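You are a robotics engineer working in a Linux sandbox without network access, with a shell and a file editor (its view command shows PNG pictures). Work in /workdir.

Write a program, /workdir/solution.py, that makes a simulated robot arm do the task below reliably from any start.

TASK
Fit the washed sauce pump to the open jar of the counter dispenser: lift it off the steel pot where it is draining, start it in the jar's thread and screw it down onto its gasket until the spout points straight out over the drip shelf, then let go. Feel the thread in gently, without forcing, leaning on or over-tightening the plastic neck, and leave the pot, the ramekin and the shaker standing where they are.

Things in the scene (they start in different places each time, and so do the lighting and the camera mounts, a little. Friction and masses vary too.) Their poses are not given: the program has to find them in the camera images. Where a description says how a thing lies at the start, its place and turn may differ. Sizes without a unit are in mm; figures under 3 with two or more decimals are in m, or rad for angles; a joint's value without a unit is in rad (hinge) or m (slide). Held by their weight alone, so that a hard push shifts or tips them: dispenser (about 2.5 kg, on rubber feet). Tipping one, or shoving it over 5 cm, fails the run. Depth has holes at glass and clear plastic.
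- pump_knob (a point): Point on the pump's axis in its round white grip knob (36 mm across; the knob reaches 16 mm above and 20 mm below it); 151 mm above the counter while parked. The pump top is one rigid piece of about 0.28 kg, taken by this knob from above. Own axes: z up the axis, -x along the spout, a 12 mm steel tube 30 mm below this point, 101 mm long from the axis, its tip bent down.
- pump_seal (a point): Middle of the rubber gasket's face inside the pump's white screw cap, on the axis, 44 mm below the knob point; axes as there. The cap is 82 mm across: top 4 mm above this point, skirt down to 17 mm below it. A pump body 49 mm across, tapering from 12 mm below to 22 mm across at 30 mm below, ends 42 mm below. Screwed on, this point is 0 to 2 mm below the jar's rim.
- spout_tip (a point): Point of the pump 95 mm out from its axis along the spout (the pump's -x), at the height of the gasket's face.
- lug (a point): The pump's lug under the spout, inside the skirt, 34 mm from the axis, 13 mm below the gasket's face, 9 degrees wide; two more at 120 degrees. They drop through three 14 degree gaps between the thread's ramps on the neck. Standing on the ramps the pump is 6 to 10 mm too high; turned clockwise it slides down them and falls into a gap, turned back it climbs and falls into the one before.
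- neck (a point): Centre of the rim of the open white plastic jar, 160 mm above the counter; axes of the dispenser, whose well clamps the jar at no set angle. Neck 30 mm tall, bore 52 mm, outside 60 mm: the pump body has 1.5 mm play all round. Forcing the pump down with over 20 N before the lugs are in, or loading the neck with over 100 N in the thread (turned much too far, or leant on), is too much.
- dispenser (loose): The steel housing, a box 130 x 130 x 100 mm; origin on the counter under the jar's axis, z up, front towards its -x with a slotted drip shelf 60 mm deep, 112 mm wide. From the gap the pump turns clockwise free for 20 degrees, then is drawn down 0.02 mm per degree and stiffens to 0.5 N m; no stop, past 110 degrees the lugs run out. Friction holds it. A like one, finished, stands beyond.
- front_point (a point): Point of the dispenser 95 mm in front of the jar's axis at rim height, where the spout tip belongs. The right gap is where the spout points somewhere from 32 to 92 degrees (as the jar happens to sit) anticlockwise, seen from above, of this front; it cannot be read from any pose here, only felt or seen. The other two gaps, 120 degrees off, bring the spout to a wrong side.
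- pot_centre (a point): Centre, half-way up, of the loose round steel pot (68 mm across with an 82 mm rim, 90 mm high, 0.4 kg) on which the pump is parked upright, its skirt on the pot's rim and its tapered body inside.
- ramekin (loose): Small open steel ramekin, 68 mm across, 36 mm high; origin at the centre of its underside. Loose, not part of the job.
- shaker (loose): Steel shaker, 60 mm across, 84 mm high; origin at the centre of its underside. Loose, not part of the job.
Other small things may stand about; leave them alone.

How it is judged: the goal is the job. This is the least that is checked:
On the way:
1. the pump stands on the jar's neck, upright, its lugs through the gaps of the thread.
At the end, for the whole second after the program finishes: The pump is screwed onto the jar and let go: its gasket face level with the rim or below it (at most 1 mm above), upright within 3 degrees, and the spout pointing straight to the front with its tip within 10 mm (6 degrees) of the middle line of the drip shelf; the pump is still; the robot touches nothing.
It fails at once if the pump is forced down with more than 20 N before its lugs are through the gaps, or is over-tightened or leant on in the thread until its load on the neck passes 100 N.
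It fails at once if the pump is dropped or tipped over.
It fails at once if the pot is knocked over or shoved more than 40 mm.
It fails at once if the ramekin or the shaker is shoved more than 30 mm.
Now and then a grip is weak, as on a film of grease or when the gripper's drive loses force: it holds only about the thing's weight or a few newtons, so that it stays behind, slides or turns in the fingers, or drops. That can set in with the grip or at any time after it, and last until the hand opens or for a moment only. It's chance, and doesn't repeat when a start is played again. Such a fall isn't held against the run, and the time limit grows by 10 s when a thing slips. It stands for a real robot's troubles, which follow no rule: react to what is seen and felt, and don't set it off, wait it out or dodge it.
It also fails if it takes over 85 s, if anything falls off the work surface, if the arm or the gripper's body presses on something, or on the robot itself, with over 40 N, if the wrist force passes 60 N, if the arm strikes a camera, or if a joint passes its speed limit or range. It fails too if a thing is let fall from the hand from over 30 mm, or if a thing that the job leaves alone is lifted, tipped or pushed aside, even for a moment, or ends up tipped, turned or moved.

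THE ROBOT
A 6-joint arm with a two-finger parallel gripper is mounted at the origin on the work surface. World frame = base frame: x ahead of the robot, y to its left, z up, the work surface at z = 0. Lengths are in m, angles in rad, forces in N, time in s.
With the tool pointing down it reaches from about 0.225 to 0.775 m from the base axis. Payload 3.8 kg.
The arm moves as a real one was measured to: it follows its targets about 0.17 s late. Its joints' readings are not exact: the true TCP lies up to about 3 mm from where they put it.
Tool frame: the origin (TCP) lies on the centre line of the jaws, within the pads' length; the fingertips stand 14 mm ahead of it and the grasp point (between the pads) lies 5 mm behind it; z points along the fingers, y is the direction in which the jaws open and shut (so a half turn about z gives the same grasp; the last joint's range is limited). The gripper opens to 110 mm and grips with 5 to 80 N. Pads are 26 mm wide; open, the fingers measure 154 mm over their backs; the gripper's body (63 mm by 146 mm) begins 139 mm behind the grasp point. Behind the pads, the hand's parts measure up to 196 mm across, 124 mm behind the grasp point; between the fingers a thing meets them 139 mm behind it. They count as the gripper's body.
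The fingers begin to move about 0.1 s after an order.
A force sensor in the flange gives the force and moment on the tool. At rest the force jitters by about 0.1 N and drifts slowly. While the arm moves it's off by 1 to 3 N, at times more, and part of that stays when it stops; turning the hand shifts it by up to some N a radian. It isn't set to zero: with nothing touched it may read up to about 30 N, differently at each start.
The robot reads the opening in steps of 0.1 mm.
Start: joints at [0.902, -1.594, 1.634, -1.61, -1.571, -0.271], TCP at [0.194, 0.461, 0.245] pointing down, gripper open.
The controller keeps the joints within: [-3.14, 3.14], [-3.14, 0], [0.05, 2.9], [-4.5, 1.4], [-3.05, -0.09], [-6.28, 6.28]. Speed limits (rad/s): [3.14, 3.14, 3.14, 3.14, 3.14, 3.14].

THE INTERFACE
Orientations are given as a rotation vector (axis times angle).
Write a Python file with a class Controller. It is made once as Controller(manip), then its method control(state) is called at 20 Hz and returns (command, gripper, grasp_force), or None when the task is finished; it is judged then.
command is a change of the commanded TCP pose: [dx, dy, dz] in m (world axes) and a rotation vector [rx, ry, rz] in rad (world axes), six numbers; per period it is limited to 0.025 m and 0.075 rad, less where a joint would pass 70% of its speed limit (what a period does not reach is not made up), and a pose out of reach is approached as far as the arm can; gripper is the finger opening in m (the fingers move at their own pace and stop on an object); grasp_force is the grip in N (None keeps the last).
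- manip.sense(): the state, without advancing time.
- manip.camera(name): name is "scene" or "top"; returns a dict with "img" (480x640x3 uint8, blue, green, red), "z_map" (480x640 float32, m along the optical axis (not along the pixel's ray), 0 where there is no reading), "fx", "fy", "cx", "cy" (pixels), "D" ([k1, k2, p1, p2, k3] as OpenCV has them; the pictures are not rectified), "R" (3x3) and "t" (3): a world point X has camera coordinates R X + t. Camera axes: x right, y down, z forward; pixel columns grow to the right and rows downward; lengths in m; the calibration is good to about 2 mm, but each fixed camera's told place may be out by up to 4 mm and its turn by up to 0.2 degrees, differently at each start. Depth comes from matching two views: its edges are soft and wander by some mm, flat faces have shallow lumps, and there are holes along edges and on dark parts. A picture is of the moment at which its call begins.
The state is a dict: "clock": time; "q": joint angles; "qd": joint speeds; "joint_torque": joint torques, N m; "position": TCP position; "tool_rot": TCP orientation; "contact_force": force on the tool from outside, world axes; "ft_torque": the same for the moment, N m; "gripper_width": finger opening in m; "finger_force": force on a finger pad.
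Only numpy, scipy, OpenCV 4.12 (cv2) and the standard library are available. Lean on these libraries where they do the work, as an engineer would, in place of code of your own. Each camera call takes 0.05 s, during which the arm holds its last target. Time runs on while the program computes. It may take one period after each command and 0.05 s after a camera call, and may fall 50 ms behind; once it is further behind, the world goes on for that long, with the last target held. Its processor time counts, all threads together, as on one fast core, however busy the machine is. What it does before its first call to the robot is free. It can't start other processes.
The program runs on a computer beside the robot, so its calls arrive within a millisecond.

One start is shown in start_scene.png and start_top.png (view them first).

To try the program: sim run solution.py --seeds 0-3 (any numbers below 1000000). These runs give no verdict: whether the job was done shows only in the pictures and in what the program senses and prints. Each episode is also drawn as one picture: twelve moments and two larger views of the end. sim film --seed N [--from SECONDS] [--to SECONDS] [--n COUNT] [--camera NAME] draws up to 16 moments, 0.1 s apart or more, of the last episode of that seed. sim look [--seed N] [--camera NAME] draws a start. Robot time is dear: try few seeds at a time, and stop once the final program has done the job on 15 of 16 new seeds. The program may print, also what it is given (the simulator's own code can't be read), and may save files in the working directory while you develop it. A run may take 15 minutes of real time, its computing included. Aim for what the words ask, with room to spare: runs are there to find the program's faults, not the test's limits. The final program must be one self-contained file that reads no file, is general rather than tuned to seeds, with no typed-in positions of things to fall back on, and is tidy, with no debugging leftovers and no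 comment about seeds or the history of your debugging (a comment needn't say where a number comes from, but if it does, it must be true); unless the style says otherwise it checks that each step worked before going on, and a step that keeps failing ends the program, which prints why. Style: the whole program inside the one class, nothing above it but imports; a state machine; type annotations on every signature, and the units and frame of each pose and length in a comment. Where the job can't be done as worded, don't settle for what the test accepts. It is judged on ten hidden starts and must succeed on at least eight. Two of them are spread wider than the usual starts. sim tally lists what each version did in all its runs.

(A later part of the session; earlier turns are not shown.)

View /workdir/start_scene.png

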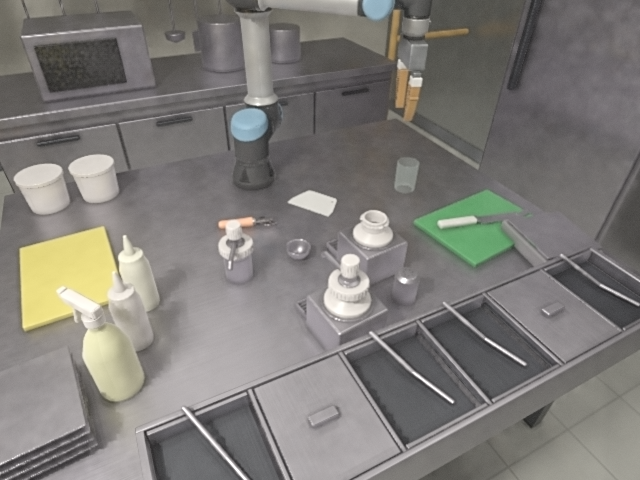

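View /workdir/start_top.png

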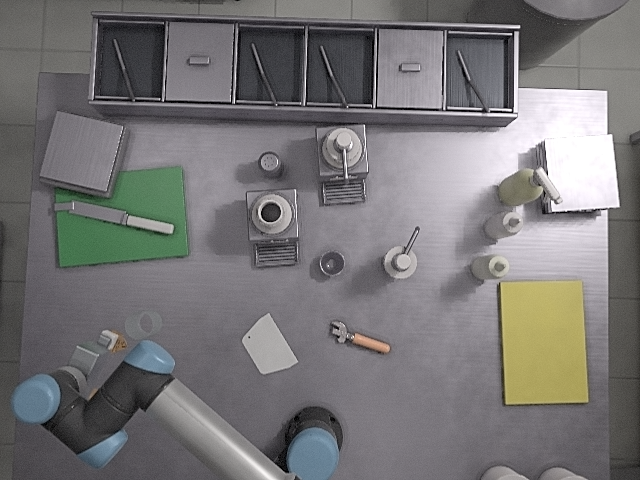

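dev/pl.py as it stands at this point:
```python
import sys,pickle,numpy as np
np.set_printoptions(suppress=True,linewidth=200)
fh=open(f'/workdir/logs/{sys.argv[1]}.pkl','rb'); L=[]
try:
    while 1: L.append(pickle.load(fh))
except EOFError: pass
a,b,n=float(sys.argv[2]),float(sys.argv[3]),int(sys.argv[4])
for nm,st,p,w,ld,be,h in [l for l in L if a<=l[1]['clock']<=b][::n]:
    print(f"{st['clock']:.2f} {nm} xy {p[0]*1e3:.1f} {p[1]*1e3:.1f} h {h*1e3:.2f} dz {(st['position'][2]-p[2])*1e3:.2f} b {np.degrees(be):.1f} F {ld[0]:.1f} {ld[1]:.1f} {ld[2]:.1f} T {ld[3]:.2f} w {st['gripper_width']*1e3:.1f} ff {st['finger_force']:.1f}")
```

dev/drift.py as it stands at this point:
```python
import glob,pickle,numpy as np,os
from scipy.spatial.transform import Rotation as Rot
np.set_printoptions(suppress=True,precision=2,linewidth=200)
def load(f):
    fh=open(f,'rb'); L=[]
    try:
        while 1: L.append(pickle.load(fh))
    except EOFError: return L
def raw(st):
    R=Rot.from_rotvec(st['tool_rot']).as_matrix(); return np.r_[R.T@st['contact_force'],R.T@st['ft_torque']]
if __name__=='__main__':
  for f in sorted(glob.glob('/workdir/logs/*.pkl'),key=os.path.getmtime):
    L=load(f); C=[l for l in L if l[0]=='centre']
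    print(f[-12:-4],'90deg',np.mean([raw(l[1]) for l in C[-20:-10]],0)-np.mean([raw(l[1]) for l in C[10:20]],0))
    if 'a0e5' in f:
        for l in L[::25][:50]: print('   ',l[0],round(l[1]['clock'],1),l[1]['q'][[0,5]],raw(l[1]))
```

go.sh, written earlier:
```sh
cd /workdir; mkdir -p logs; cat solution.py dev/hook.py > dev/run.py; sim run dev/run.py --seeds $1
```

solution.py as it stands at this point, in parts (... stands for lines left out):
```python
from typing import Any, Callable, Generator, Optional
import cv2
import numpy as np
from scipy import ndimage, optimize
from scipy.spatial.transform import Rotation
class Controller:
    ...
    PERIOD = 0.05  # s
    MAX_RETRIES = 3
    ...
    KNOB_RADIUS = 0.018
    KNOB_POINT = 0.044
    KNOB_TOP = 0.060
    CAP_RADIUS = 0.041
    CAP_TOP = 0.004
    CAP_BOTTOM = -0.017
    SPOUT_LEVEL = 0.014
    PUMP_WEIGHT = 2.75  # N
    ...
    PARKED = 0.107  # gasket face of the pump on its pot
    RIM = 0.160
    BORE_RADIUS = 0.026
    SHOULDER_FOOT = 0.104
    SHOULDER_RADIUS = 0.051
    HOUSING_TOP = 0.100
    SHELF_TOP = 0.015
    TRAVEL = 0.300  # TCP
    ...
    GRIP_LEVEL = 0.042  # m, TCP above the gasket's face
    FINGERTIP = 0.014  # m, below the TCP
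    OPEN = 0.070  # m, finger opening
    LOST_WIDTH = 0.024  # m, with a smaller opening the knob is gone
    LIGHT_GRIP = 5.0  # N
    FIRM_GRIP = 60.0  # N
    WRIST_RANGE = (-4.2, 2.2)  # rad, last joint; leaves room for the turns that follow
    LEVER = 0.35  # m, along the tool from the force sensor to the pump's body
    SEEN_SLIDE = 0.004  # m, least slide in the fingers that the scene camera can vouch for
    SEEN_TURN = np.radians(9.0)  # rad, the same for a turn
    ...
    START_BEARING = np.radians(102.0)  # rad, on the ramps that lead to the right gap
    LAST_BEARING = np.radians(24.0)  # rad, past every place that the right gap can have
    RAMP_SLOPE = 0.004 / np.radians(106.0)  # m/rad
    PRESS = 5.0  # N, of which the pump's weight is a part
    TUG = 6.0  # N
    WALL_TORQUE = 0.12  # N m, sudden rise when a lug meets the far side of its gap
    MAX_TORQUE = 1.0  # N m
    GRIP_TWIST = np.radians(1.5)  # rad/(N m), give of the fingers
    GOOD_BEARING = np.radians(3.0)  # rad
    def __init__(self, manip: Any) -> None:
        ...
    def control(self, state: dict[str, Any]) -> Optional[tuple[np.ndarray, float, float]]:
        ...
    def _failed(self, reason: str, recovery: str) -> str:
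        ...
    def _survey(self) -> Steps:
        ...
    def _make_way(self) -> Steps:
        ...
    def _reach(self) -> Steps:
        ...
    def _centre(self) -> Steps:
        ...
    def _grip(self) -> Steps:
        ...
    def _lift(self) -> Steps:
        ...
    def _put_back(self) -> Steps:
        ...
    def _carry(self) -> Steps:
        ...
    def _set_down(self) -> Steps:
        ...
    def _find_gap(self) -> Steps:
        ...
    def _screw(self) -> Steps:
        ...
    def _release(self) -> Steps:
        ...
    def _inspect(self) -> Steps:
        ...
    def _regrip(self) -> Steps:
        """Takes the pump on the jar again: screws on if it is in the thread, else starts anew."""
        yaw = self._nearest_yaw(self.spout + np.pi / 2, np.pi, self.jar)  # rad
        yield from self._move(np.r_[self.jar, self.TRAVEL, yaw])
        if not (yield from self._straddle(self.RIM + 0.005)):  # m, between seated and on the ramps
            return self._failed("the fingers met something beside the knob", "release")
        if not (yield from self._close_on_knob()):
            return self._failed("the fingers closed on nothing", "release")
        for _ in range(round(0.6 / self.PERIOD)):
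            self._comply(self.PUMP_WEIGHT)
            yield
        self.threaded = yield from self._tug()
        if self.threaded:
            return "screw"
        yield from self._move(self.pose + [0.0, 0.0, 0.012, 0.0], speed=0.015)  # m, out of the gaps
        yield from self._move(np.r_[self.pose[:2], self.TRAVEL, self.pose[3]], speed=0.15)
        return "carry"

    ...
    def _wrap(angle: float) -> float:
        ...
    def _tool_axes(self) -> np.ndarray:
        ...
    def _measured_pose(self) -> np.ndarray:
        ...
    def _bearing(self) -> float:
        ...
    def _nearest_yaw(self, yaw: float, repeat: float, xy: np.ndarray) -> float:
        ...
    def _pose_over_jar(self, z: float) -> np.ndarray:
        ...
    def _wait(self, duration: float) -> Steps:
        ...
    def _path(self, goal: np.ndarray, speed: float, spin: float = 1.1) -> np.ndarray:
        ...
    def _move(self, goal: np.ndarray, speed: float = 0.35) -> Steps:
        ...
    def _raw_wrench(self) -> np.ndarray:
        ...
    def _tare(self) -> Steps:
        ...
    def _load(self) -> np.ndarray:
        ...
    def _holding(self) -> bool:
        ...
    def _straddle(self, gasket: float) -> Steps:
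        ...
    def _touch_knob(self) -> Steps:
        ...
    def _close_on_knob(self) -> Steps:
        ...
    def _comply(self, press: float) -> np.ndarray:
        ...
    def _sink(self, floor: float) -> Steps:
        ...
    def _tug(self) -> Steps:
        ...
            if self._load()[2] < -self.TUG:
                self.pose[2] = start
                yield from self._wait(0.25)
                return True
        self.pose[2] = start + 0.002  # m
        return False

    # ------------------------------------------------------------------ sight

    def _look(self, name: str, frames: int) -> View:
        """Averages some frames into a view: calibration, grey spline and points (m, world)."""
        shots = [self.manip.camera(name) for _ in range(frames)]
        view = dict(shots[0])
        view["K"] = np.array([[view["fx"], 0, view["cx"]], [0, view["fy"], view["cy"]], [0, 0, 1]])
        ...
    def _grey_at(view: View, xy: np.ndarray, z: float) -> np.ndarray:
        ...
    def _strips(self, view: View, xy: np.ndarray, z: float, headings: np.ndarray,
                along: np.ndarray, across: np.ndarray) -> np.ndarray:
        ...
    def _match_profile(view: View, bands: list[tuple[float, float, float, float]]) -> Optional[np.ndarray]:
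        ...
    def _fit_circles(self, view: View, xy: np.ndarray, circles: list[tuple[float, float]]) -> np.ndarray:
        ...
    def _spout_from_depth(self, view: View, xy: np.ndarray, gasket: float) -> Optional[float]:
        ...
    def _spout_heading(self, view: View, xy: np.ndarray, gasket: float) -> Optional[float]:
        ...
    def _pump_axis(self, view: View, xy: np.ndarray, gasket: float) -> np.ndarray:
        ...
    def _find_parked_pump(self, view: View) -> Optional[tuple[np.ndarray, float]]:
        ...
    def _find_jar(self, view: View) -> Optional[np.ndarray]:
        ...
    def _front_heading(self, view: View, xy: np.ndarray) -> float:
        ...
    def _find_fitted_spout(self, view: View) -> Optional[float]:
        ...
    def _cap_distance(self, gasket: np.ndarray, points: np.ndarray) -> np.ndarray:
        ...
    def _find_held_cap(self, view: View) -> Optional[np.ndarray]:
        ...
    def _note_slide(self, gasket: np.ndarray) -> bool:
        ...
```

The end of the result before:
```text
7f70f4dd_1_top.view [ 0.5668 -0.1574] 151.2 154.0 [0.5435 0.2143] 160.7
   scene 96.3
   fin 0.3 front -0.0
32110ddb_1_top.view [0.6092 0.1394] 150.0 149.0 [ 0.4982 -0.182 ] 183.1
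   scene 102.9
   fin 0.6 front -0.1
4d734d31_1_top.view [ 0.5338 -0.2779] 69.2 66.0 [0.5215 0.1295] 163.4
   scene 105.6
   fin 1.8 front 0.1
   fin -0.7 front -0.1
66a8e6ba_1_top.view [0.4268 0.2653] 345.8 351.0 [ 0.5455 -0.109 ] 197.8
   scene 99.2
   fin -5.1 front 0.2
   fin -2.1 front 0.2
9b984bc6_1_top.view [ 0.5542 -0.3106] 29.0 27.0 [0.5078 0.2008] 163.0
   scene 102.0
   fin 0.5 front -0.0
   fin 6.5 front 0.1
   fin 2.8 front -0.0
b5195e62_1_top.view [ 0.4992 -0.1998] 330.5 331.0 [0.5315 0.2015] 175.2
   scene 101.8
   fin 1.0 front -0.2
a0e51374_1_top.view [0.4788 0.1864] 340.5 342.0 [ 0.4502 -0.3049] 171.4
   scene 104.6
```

```bash
cd /workdir; python3 - <<'E'
t=open('solution.py').read()
a=t.index("    def _tug"); b=t.index("    # ------------------------------------------------------------------ sight")
t=t[:a]+'''    def _settle(self, press: float, duration: float) -> Steps:
        """Gives way for `duration` (s) while pressing down with `press` (N)."""
        for _ in range(round(duration / self.PERIOD)):
            self._comply(press)
            yield

    def _tug(self) -> Steps:
        """Pulls lightly on the pump. Returns whether the thread holds it down."""
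        limit = self.pose[2] + 0.004  # m, TCP z
        while self.pose[2] < limit:
            self.pose[2] += 0.003 * self.PERIOD  # m/s
            yield
            if self._load()[2] < -self.TUG:
                self.pose[2] -= 0.0005  # m, the part of the pull that the arm has yet to make
                yield from self._settle(self.PUMP_WEIGHT, 0.7)
                return True
        return False

'''+t[b:]
t=t.replace('''        for _ in range(round(0.6 / self.PERIOD)):
            self._comply(self.PUMP_WEIGHT)
            yield
''','''        yield from self._settle(self.PUMP_WEIGHT, 0.6)
''').replace("[0.0, 0.0, 0.012, 0.0], speed=0.015)","[0.0, 0.0, 0.010, 0.0], speed=0.015)")
open('solution.py','w').write(t)
E
bash dev/go.sh 5; bash dev/go.sh 7-13
```

```text
seed 5: ran (43.28 s, 0.33 s of it while the program computed)
  peaks (forces smoothed over 0.04 s; joint_speed as a share of its limit): {'wrist_N': 10.11, 'joint_speed': 0.34}
  printed:
    log 86d9d3ca
      held 42.5 -1.5
      14.8 carry h=98.0 b=169.1 w=32.8 [-0.17  0.02 -0.76  0.01] [-1.2 -1.1]
      held 40.9 3.6
      18.5 set_down h=24.0 b=102.0 w=32.8 [ 1.5  -0.31 -1.67  0.21] [ 0. -0.]
      24.7 find_gap h=7.2 b=101.5 w=32.8 [-0.36  0.17  4.76 -0.02] [-0.2  0.2]
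      32.8 screw h=-0.1 b=47.3 w=32.8 [-0.2   0.31  5.06 -0.02] [1.1 0.8]
      37.4 release h=0.2 b=-0.2 w=32.8 [-1.08  0.59  2.3   0.22] [ 2.4 -0.3]
    Pump fitted, spout -0.3 degrees from the front.
seed 5 drawn, picture: /workdir/pics/film_18_5.png
1 run
seed 7: ran (42.06 s, 0.46 s of it while the program computed)
  peaks (forces smoothed over 0.04 s; joint_speed as a share of its limit): {'wrist_N': 9.77, 'joint_speed': 0.49}
  printed:
    log f9b029fe
      held 43.5 -0.5
      15.2 carry h=98.0 b=29.6 w=32.9 [-0.05  0.03 -0.95 -0.01] [-0.5  0.2]
      held 41.7 2.1
      18.3 set_down h=24.0 b=102.0 w=32.9 [-0.36 -0.19 -0.78  0.  ] [0. 0.]
      24.5 find_gap h=6.6 b=101.5 w=32.9 [-0.35  0.28  5.24 -0.  ] [-0.3  0.4]
      31.0 screw h=-0.3 b=60.9 w=32.9 [-0.75  0.39  4.78 -0.03] [-1.  1.]
      36.4 release h=-0.1 b=-0.2 w=32.9 [-1.19  0.32  1.94  0.22] [-1.1  0.8]
    Pump fitted, spout +0.0 degrees from the front.
seed 8: ran (54.98 s, 0.62 s of it while the program computed)
  peaks (forces smoothed over 0.04 s; joint_speed as a share of its limit): {'wrist_N': 9.79, 'joint_speed': 0.52}
  printed:
    log 2acb489a
      held 41.0 -1.7
      15.6 carry h=98.0 b=-125.8 w=32.0 [ 0.01 -0.03 -0.08 -0.  ] [-1.3  2.2]
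      held 43.1 2.5
      19.8 set_down h=24.0 b=102.0 w=32.0 [-0.01  0.08  0.55  0.16] [0. 0.]
      25.9 find_gap h=6.9 b=101.5 w=32.0 [-0.39 -0.2   4.77 -0.  ] [-0.1 -0.5]
      33.0 screw h=-0.4 b=56.1 w=32.0 [-0.42 -0.36  4.69 -0.06] [-0.5 -1.7]
      38.3 release h=0.8 b=0.2 w=30.9 [-1.07 -0.17  2.15 -0.1 ] [-0.5 -1.7]
    41.3 s, inspect: not fitted yet, spout at +10 degrees; going on with regrip.
      47.7 screw h=5.1 b=8.7 w=30.5 [-0.85 -0.16  1.96  0.  ] [-0.3 -1.7]
      50.4 release h=4.9 b=0.0 w=30.5 [-0.85 -0.38  1.8   0.08] [-0.2 -1.7]
    Pump fitted, spout +0.1 degrees from the front.
seed 9: ran (46.37 s, 0.47 s of it while the program computed)
  peaks (forces smoothed over 0.04 s; joint_speed as a share of its limit): {'wrist_N': 11.6, 'joint_speed': 0.34}
  printed:
    log 9f04eeaf
      held 40.7 -1.0
      13.9 carry h=98.0 b=66.0 w=32.8 [-0.01  0.03 -0.31 -0.01] [-6.5 -1.4]
      held 41.3 0.0
      21.1 set_down h=24.0 b=102.0 w=32.8 [ 0.03  0.04 -0.85 -0.04] [0. 0.]
      27.6 find_gap h=6.7 b=101.5 w=32.8 [-0.28  0.15  5.14  0.01] [-0.2  0.1]
      34.6 screw h=-0.0 b=75.9 w=32.8 [-0.28  0.22  4.62 -0.02] [-0.4  0.8]
      40.7 release h=-0.1 b=-0.5 w=32.8 [-0.87  0.34  2.49  0.38] [-0.   0.8]
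    Pump fitted, spout -0.5 degrees from the front.
seed 10: ran (45.38 s, 0.42 s of it while the program computed)
  peaks (forces smoothed over 0.04 s; joint_speed as a share of its limit): {'wrist_N': 10.47, 'joint_speed': 0.52}
  printed:
    log c66b92af
      held 41.8 -0.2
      16.0 carry h=98.0 b=-11.7 w=32.8 [-0.02  0.12 -0.76 -0.01] [-0.1 -2. ]
      held 41.0 0.1
      21.9 set_down h=24.0 b=102.0 w=32.8 [-0.66 -0.38 -1.31 -0.12] [0. 0.]
      27.9 find_gap h=7.0 b=101.5 w=32.8 [-0.58  0.11  4.82  0.01] [-0.6  0.1]
      35.8 screw h=-0.2 b=49.5 w=32.8 [-0.21 -0.08  4.94 -0.06] [-2.  -0.5]
      40.5 release h=-0.1 b=0.1 w=32.8 [-1.3  -0.37  1.97 -0.  ] [-2.1 -1.4]
    Pump fitted, spout -0.2 degrees from the front.
seed 11: ran (64.45 s, 0.65 s of it while the program computed)
  peaks (forces smoothed over 0.04 s; joint_speed as a share of its limit): {'wrist_N': 9.73, 'joint_speed': 0.43}
  printed:
    log 41ee7866
    15.3 s, lift: the pump stayed behind; going on with release.
      15.3 release h=98.0 b=-51.1 w=0.5 [-0.04  0.02  2.27 -0.01] [ -89.7 -470. ]
    19.0 s, inspect: the pump is not on the jar; going on with survey.
      held 41.4 -1.0
      35.1 carry h=98.0 b=-51.2 w=31.0 [-0.03 -0.07 -0.38  0.01] [4.7 0.5]
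      held 41.4 -0.2
      40.4 set_down h=24.0 b=102.0 w=31.0 [ 0.09  0.04 -0.63 -0.11] [0. 0.]
      46.2 find_gap h=6.9 b=101.5 w=31.0 [-0.36 -0.57  4.62  0.01] [-0.1 -0.2]
      54.1 screw h=-0.3 b=47.9 w=31.0 [-0.21  0.21  4.76 -0.03] [-0.9 -1.2]
      59.5 release h=2.1 b=-0.0 w=30.9 [-1.07 -0.18  1.31  0.01] [-0.9 -1.2]
    Pump fitted, spout +0.5 degrees from the front.
seed 12: ran (41.63 s, 0.33 s of it while the program computed)
  peaks (forces smoothed over 0.04 s; joint_speed as a share of its limit): {'wrist_N': 8.93, 'joint_speed': 0.34}
  printed:
    log 543a9546
      held 43.1 3.0
      13.8 carry h=98.0 b=-134.9 w=32.8 [-0.11 -0.04 -1.01 -0.  ] [-3.7 -1.4]
      held 41.2 3.1
      18.1 set_down h=24.0 b=102.0 w=32.8 [ 0.2  -1.57 -1.07 -0.24] [0. 0.]
      24.2 find_gap h=6.6 b=101.5 w=32.8 [-0.45  0.43  4.37  0.02] [0.5 0.2]
      29.6 screw h=0.1 b=70.9 w=32.8 [-0.31  0.1   4.37 -0.08] [ 1.2 -0.1]
      35.5 release h=0.2 b=0.0 w=32.8 [-1.01  0.44  0.92  0.08] [ 0.5 -1.5]
    Pump fitted, spout +1.3 degrees from the front.
seed 13: ran (43.0 s, 0.4 s of it while the program computed)
  peaks (forces smoothed over 0.04 s; joint_speed as a share of its limit): {'wrist_N': 10.29, 'joint_speed': 0.34}
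  printed:
    log 1f5cf342
      held 42.2 -0.5
      14.2 carry h=98.0 b=-146.9 w=32.8 [ 0.   -0.04 -0.52  0.03] [-4.5 -2. ]
      held 41.1 0.6
      18.0 set_down h=24.0 b=102.0 w=32.8 [0.01 0.13 0.01 0.47] [0. 0.]
      24.2 find_gap h=7.5 b=101.5 w=32.8 [-0.24  0.46  4.83 -0.  ] [-0.2  0.3]
      33.2 screw h=-0.1 b=33.6 w=32.8 [-0.73  0.19  5.32 -0.06] [-1.9  0.6]
      37.2 release h=0.2 b=0.5 w=32.8 [-1.02  0.63  1.3  -0.26] [-1.9  0.5]
    Pump fitted, spout +0.7 degrees from the front.
seed 7 drawn, picture: /workdir/pics/film_25_7.png
seed 8 drawn, picture: /workdir/pics/film_25_8.png
seed 9 drawn, picture: /workdir/pics/film_25_9.png
seed 10 drawn, picture: /workdir/pics/film_25_10.png
seed 11 drawn, picture: /workdir/pics/film_25_11.png
seed 12 drawn, picture: /workdir/pics/film_25_12.png
seed 13 drawn, picture: /workdir/pics/film_25_13.png
7 run
```

```bash
cd /workdir; python3 dev/pl.py 9f04eeaf 27.5 35 4; echo; python3 dev/pl.py 2acb489a 34 38.5 4; echo;  python3 dev/pl.py 41ee7866 13 15.3 3; python3 dev/pl.py 41ee7866 56.5 59.6 3; sim film --seed 11 --from 13.4 --to 16 --n 12
```

```text
27.50 set_down xy 486.8 -206.4 h 6.74 dz 0.03 b 102.0 F -0.3 0.2 4.9 T 0.02 w 32.8 ff 60.0
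27.70 find_gap xy 486.8 -206.4 h 6.69 dz 0.14 b 100.5 F -0.4 0.2 5.1 T 0.04 w 32.8 ff 60.0
27.90 find_gap xy 486.7 -206.4 h 6.61 dz 0.14 b 98.5 F -1.0 0.7 5.0 T 0.05 w 32.8 ff 60.0
28.10 find_gap xy 486.6 -206.3 h 6.55 dz 0.20 b 96.5 F -0.6 0.3 4.9 T 0.04 w 32.8 ff 60.0
28.30 find_gap xy 486.6 -206.3 h 6.49 dz 0.19 b 94.5 F -0.7 0.5 5.3 T 0.02 w 32.8 ff 60.0
28.50 find_gap xy 486.5 -206.3 h 6.45 dz 0.12 b 92.5 F -0.6 0.5 5.6 T 0.02 w 32.8 ff 60.0
28.70 find_gap xy 486.5 -206.2 h 6.35 dz 0.18 b 90.5 F -0.6 0.5 4.9 T 0.02 w 32.8 ff 60.0
28.90 find_gap xy 486.4 -206.2 h 6.28 dz 0.19 b 88.5 F -0.5 0.5 4.8 T 0.03 w 32.8 ff 60.0
29.10 find_gap xy 486.4 -206.1 h 6.20 dz 0.19 b 86.5 F -0.5 0.5 5.6 T 0.02 w 32.8 ff 60.0
29.30 find_gap xy 486.4 -206.1 h 6.15 dz 0.17 b 84.5 F -0.5 0.5 5.4 T 0.01 w 32.8 ff 60.0
29.50 find_gap xy 486.3 -206.1 h 6.12 dz 0.17 b 82.5 F -0.5 0.6 5.8 T 0.03 w 32.8 ff 60.0
29.70 find_gap xy 486.3 -206.0 h 6.12 dz 0.15 b 80.5 F -0.5 0.6 5.6 T 0.02 w 32.8 ff 60.0
29.90 find_gap xy 486.3 -206.0 h 6.05 dz 0.11 b 78.5 F -0.2 0.2 4.5 T -0.02 w 32.8 ff 60.0
30.10 find_gap xy 486.3 -206.0 h 5.85 dz 0.03 b 78.0 F 0.1 0.1 1.7 T -0.05 w 32.8 ff 60.0
30.30 find_gap xy 486.3 -206.0 h 5.55 dz 0.07 b 78.0 F 0.1 0.0 1.9 T -0.06 w 32.8 ff 60.0
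30.50 find_gap xy 486.3 -206.0 h 5.37 dz -0.00 b 78.0 F 0.3 0.1 2.2 T -0.07 w 32.8 ff 60.0
30.70 find_gap xy 486.3 -206.0 h 5.21 dz 0.04 b 78.0 F 0.3 0.2 2.5 T -0.08 w 32.8 ff 60.0
30.90 find_gap xy 486.3 -206.0 h 5.09 dz 0.05 b 78.0 F 0.3 0.3 3.2 T -0.09 w 32.8 ff 60.0
31.10 find_gap xy 486.3 -206.0 h 4.99 dz 0.05 b 77.9 F 0.4 0.4 3.8 T -0.09 w 32.8 ff 60.0
31.30 find_gap xy 486.4 -206.0 h 4.89 dz 0.07 b 77.8 F 0.5 0.3 3.3 T -0.11 w 32.8 ff 60.0
31.50 find_gap xy 486.4 -205.9 h 4.81 dz 0.05 b 77.7 F 0.5 0.4 3.8 T -0.10 w 32.8 ff 60.0
31.70 find_gap xy 486.5 -205.9 h 4.72 dz 0.07 b 77.6 F 0.6 0.4 3.4 T -0.09 w 32.8 ff 60.0
31.90 find_gap xy 486.5 -205.9 h 4.61 dz 0.04 b 77.5 F 0.7 0.3 3.2 T -0.11 w 32.8 ff 60.0
32.10 find_gap xy 486.6 -205.9 h 4.47 dz 0.07 b 77.4 F 0.7 0.3 2.1 T -0.09 w 32.8 ff 60.0
32.30 find_gap xy 486.6 -205.9 h 4.29 dz 0.07 b 77.2 F 0.7 0.2 1.8 T -0.11 w 32.8 ff 60.0
32.50 find_gap xy 486.7 -205.9 h 4.10 dz 0.09 b 77.1 F 0.7 0.1 1.7 T -0.11 w 32.8 ff 60.0
32.70 find_gap xy 486.7 -205.9 h 3.59 dz 0.33 b 77.0 F 0.5 0.1 1.1 T -0.10 w 32.8 ff 60.0
32.90 find_gap xy 486.8 -205.9 h 2.97 dz 0.44 b 76.9 F 0.5 0.1 1.3 T -0.09 w 32.8 ff 60.0
33.10 find_gap xy 486.8 -205.9 h 2.32 dz 0.43 b 76.9 F 0.4 0.1 0.9 T -0.05 w 32.8 ff 60.0
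33.30 find_gap xy 486.8 -205.9 h 1.66 dz 0.47 b 76.9 F 0.4 0.0 0.4 T -0.04 w 32.8 ff 60.0
33.50 find_gap xy 486.8 -205.9 h 0.97 dz 0.47 b 76.9 F 0.3 0.0 0.2 T -0.05 w 32.8 ff 60.0
33.70 find_gap xy 486.8 -205.9 h 0.28 dz 0.46 b 76.9 F 0.1 0.0 0.5 T -0.05 w 32.8 ff 60.0
33.90 find_gap xy 486.8 -205.9 h -0.11 dz 0.24 b 76.9 F -0.5 0.5 3.5 T -0.02 w 32.8 ff 60.0
34.10 find_gap xy 486.8 -205.8 h -0.10 dz 0.17 b 76.9 F -0.9 0.9 5.6 T -0.02 w 32.8 ff 60.0
34.30 find_gap xy 486.7 -205.8 h -0.07 dz 0.10 b 76.9 F -0.7 0.6 5.5 T -0.03 w 32.8 ff 60.0
34.50 find_gap xy 486.7 -205.7 h -0.06 dz 0.12 b 76.9 F -0.4 0.3 4.8 T -0.04 w 32.8 ff 60.0
34.70 screw xy 486.6 -205.7 h 0.05 dz -0.01 b 73.9 F -0.3 0.2 4.7 T 0.03 w 32.8 ff 60.0
34.90 screw xy 486.6 -205.7 h 0.17 dz -0.08 b 69.9 F -0.3 0.3 3.1 T -0.01 w 32.8 ff 60.0

34.00 screw xy 489.9 249.0 h 0.04 dz -0.10 b 36.0 F -0.2 -0.0 2.8 T -0.03 w 32.0 ff 39.9
34.20 screw xy 489.9 249.0 h 0.04 dz -0.10 b 32.0 F -0.1 0.0 1.8 T -0.04 w 32.0 ff 39.9
34.40 screw xy 489.9 249.0 h 0.06 dz -0.10 b 28.0 F -0.1 -0.0 2.3 T -0.04 w 32.0 ff 39.9
34.60 screw xy 489.9 249.0 h 0.08 dz -0.14 b 24.0 F -0.1 -0.1 1.7 T -0.04 w 32.0 ff 39.9
34.80 screw xy 489.9 249.0 h 0.06 dz -0.14 b 20.0 F 0.0 -0.1 2.0 T -0.05 w 32.0 ff 39.9
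35.00 screw xy 489.9 249.0 h 0.03 dz -0.12 b 16.0 F 0.2 -0.1 1.8 T -0.03 w 32.0 ff 39.9
35.20 screw xy 489.9 249.0 h -0.01 dz -0.07 b 12.0 F 0.2 -0.2 1.2 T -0.02 w 32.0 ff 39.9
35.40 screw xy 489.9 249.0 h 0.01 dz -0.14 b 8.0 F 0.2 -0.2 2.4 T -0.01 w 32.0 ff 39.9
35.60 screw xy 489.9 249.0 h 0.02 dz -0.12 b 4.3 F 0.1 0.1 1.6 T -0.01 w 32.0 ff 39.9
35.80 screw xy 489.9 249.0 h 0.02 dz -0.04 b 2.3 F -0.0 0.0 2.9 T -0.01 w 32.0 ff 39.9
36.00 screw xy 489.9 249.0 h 0.05 dz -0.08 b 1.2 F -0.0 0.0 2.7 T -0.02 w 32.0 ff 39.9
36.20 screw xy 489.9 249.0 h 0.08 dz -0.10 b 0.6 F 0.0 0.0 2.4 T -0.02 w 32.0 ff 39.9
36.40 screw xy 489.9 249.0 h 0.09 dz -0.07 b 0.3 F 0.0 0.1 2.3 T -0.02 w 32.0 ff 39.9
36.60 screw xy 489.9 249.0 h 0.08 dz -0.06 b 0.2 F 0.1 0.0 2.0 T -0.02 w 32.0 ff 39.9
36.80 screw xy 489.9 249.0 h 0.08 dz -0.06 b 0.2 F 0.0 0.0 2.4 T -0.01 w 32.0 ff 39.9
37.00 screw xy 489.9 249.0 h 0.53 dz -0.49 b 0.2 F 0.1 0.0 1.8 T -0.02 w 32.0 ff 39.9
37.20 screw xy 489.9 249.0 h 1.13 dz -0.85 b 0.2 F 0.9 0.3 -0.8 T -0.07 w 32.0 ff 39.9
37.40 screw xy 489.9 249.0 h 1.73 dz -0.93 b 0.2 F 0.8 0.3 -1.8 T -0.08 w 32.0 ff 39.9
37.60 screw xy 490.0 249.0 h 1.58 dz -0.46 b 0.2 F 2.0 0.5 -6.3 T -0.09 w 30.9 ff 60.0
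37.80 screw xy 490.2 249.0 h 1.18 dz -0.12 b 0.2 F 0.7 0.2 -3.8 T -0.11 w 30.9 ff 60.0
38.00 screw xy 490.1 249.0 h 0.93 dz -0.09 b 0.2 F -0.7 -0.1 -0.2 T -0.11 w 30.9 ff 60.0
38.20 screw xy 490.0 249.0 h 0.82 dz -0.01 b 0.2 F -1.1 -0.1 1.4 T -0.09 w 30.9 ff 60.0
38.40 release xy 490.0 249.0 h 0.80 dz 0.04 b 0.2 F 0.2 0.2 2.3 T -0.12 w 34.8 ff 5.0

13.03 grip xy 507.2 -276.7 h -53.00 dz 0.01 b -141.1 F -0.0 -0.0 -0.6 T -0.01 w 45.5 ff 0.0
13.18 grip xy 507.2 -276.7 h -53.00 dz -0.04 b -141.1 F -0.0 -0.0 -0.7 T -0.00 w 46.0 ff 0.0
13.32 grip xy 507.2 -276.7 h -53.00 dz -0.05 b -141.1 F -0.0 -0.0 2.5 T 0.01 w 46.0 ff 0.0
13.47 grip xy 507.2 -276.7 h -53.00 dz -0.03 b -141.1 F 0.0 0.0 2.5 T -0.01 w 37.0 ff 0.0
13.62 grip xy 507.2 -276.7 h -53.00 dz -0.02 b -141.1 F -0.0 0.0 2.9 T 0.01 w 32.8 ff 60.0
13.78 grip xy 507.2 -276.7 h -53.00 dz -0.03 b -141.1 F 0.0 -0.1 2.7 T 0.00 w 33.9 ff 12.1
13.93 lift xy 507.2 -276.7 h -52.23 dz -0.81 b -51.1 F 0.0 -0.1 2.5 T 0.02 w 33.9 ff 11.5
14.07 lift xy 507.2 -276.7 h -42.85 dz -9.64 b -51.1 F 0.2 -0.4 1.5 T -0.01 w 33.9 ff 11.5
14.22 lift xy 507.2 -276.7 h -19.83 dz -26.23 b -51.1 F 0.2 -0.4 -0.0 T -0.01 w 33.6 ff 11.5
14.38 lift xy 507.2 -276.7 h 8.34 dz -36.25 b -51.1 F -0.2 0.4 -1.4 T -0.01 w 31.4 ff 11.4
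14.53 lift xy 507.2 -276.7 h 36.66 dz -38.52 b -51.1 F -0.0 -0.0 2.5 T -0.01 w 1.9 ff 0.0
14.68 lift xy 507.2 -276.7 h 64.83 dz -38.79 b -51.1 F -0.0 0.0 3.5 T -0.02 w 0.5 ff 0.0
14.82 lift xy 507.2 -276.7 h 87.85 dz -33.72 b -51.1 F -0.0 -0.0 2.1 T -0.01 w 0.5 ff 0.0
14.97 lift xy 507.2 -276.7 h 97.23 dz -18.36 b -51.1 F -0.1 0.0 3.3 T -0.02 w 0.5 ff 0.0
15.12 lift xy 507.2 -276.7 h 98.00 dz -5.03 b -51.1 F -0.0 0.0 3.6 T -0.01 w 0.5 ff 0.0
15.28 lift xy 507.2 -276.7 h 98.00 dz -0.92 b -51.1 F -0.0 -0.0 2.7 T 0.00 w 0.5 ff 0.0
56.50 screw xy 596.6 192.3 h 0.14 dz -0.14 b 2.1 F -0.2 0.1 1.7 T 0.12 w 31.0 ff 60.0
56.65 screw xy 596.6 192.3 h 0.13 dz -0.12 b 1.2 F -0.2 0.0 2.3 T 0.10 w 31.0 ff 60.0
56.80 screw xy 596.6 192.3 h 0.17 dz -0.19 b 0.7 F -0.1 0.1 2.9 T 0.11 w 31.0 ff 60.0
56.95 screw xy 596.6 192.3 h 0.17 dz -0.14 b 0.4 F -0.1 0.1 2.0 T 0.12 w 31.0 ff 60.0
57.10 screw xy 596.6 192.3 h 0.18 dz -0.18 b 0.2 F -0.1 0.1 2.5 T 0.13 w 31.0 ff 60.0
57.25 screw xy 596.6 192.3 h 0.18 dz -0.10 b 0.0 F -0.1 0.1 1.6 T 0.12 w 31.0 ff 60.0
57.40 screw xy 596.6 192.3 h 0.16 dz -0.16 b -0.0 F -0.1 0.1 1.7 T 0.11 w 31.0 ff 60.0
57.55 screw xy 596.6 192.3 h 0.16 dz -0.17 b -0.0 F -0.2 0.1 2.0 T 0.12 w 31.0 ff 60.0
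57.70 screw xy 596.6 192.3 h 0.46 dz -0.45 b -0.0 F -0.1 0.1 1.7 T 0.14 w 31.0 ff 60.0
57.85 screw xy 596.6 192.3 h 0.91 dz -0.82 b -0.0 F 0.5 0.1 -0.2 T 0.12 w 31.0 ff 60.0
58.00 screw xy 596.6 192.3 h 1.36 dz -1.08 b -0.0 F 1.1 0.2 -2.7 T 0.06 w 31.0 ff 60.0
58.15 screw xy 596.6 192.3 h 1.81 dz -1.25 b -0.0 F 1.1 0.1 -3.4 T 0.04 w 31.0 ff 60.0
58.30 screw xy 596.6 192.3 h 2.26 dz -1.24 b -0.0 F 1.0 0.0 -3.2 T 0.03 w 30.9 ff 60.0
58.45 screw xy 596.6 192.3 h 2.71 dz -1.26 b -0.0 F 1.0 -0.1 -3.5 T 0.04 w 30.9 ff 60.0
58.60 screw xy 596.6 192.3 h 3.16 dz -1.23 b -0.0 F 1.0 -0.2 -3.7 T 0.04 w 30.9 ff 60.0
58.75 screw xy 596.6 192.3 h 3.61 dz -1.34 b -0.0 F 1.4 -0.1 -5.8 T 0.01 w 30.9 ff 60.0
58.90 screw xy 596.8 192.3 h 2.81 dz -0.47 b -0.0 F 1.7 -0.0 -7.0 T 0.01 w 30.9 ff 60.0
59.05 screw xy 596.8 192.3 h 2.52 dz -0.29 b -0.0 F 0.2 -0.1 -3.4 T 0.01 w 30.9 ff 60.0
59.20 screw xy 596.8 192.3 h 2.31 dz -0.20 b -0.0 F -0.7 -0.1 -1.2 T 0.00 w 30.9 ff 60.0
59.35 screw xy 596.7 192.3 h 2.19 dz -0.21 b -0.0 F -1.1 -0.2 0.4 T 0.02 w 30.9 ff 60.0
59.50 release xy 596.7 192.3 h 2.13 dz -0.18 b -0.0 F -1.1 -0.2 1.3 T 0.01 w 30.9 ff 60.0
picture: /workdir/pics/part_0_11.png
```

View /workdir/pics/part_0_11.png

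```bash
cd /workdir; cat > dev/ff.py <<'E'
import sys; sys.path.insert(0,'/workdir/dev')
from drift import *
for f in sorted(glob.glob('/workdir/logs/*.pkl'),key=os.path.getmtime):
    L=load(f); out=[]; last=None
    for l in L:
        if l[3]==0 and l[0] not in('grip','regrip'):
            k=(round(l[1]['finger_force']/4),round(l[1]['gripper_width']*2e3))
            if k!=last: out.append(f"{l[1]['clock']:.1f}:{l[0]}:{l[1]['finger_force']:.0f}N:{l[1]['gripper_width']*1e3:.1f}"); last=k
    print(f[-12:-4],' '.join(out[:14]))
E
python3 dev/ff.py
```

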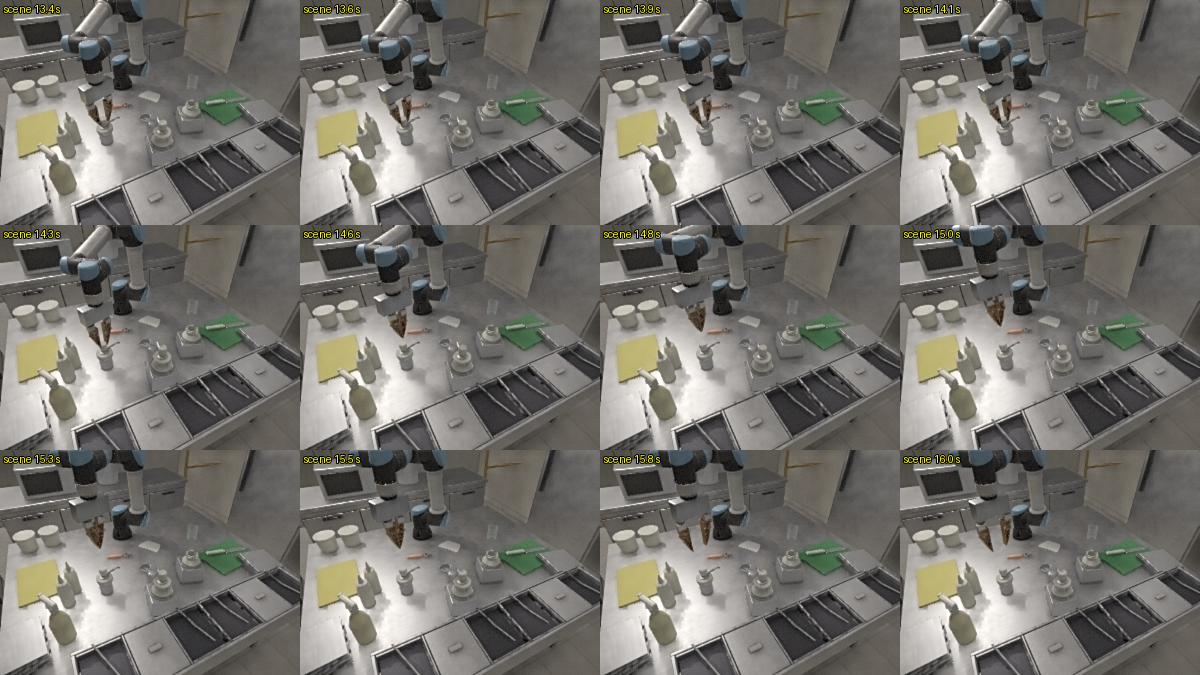

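```text
7f70f4dd 13.2:lift:60N:32.8
32110ddb 13.0:lift:60N:32.9
4d734d31 12.7:lift:60N:32.8 45.0:screw:60N:32.6
66a8e6ba 12.2:lift:60N:32.8 46.3:screw:60N:32.6
9b984bc6 13.8:lift:60N:32.8 46.3:screw:60N:32.6
b5195e62 13.7:lift:60N:32.8
a0e51374 13.1:lift:60N:32.8
86d9d3ca 13.4:lift:60N:32.8
f9b029fe 13.7:lift:60N:32.9
c66b92af 14.5:lift:60N:32.8
9f04eeaf 12.5:lift:60N:32.8
2acb489a 14.1:lift:40N:32.0 37.5:screw:60N:31.0 47.7:screw:60N:30.5
543a9546 12.3:lift:60N:32.8
1f5cf342 12.8:lift:60N:32.8
41ee7866 13.9:lift:11N:33.9 14.2:lift:11N:33.6 14.3:lift:11N:32.9 14.4:lift:11N:31.4 14.4:lift:0N:15.5 14.5:lift:0N:5.4 14.5:lift:0N:1.9 14.6:lift:0N:0.6 33.6:lift:60N:31.0
```

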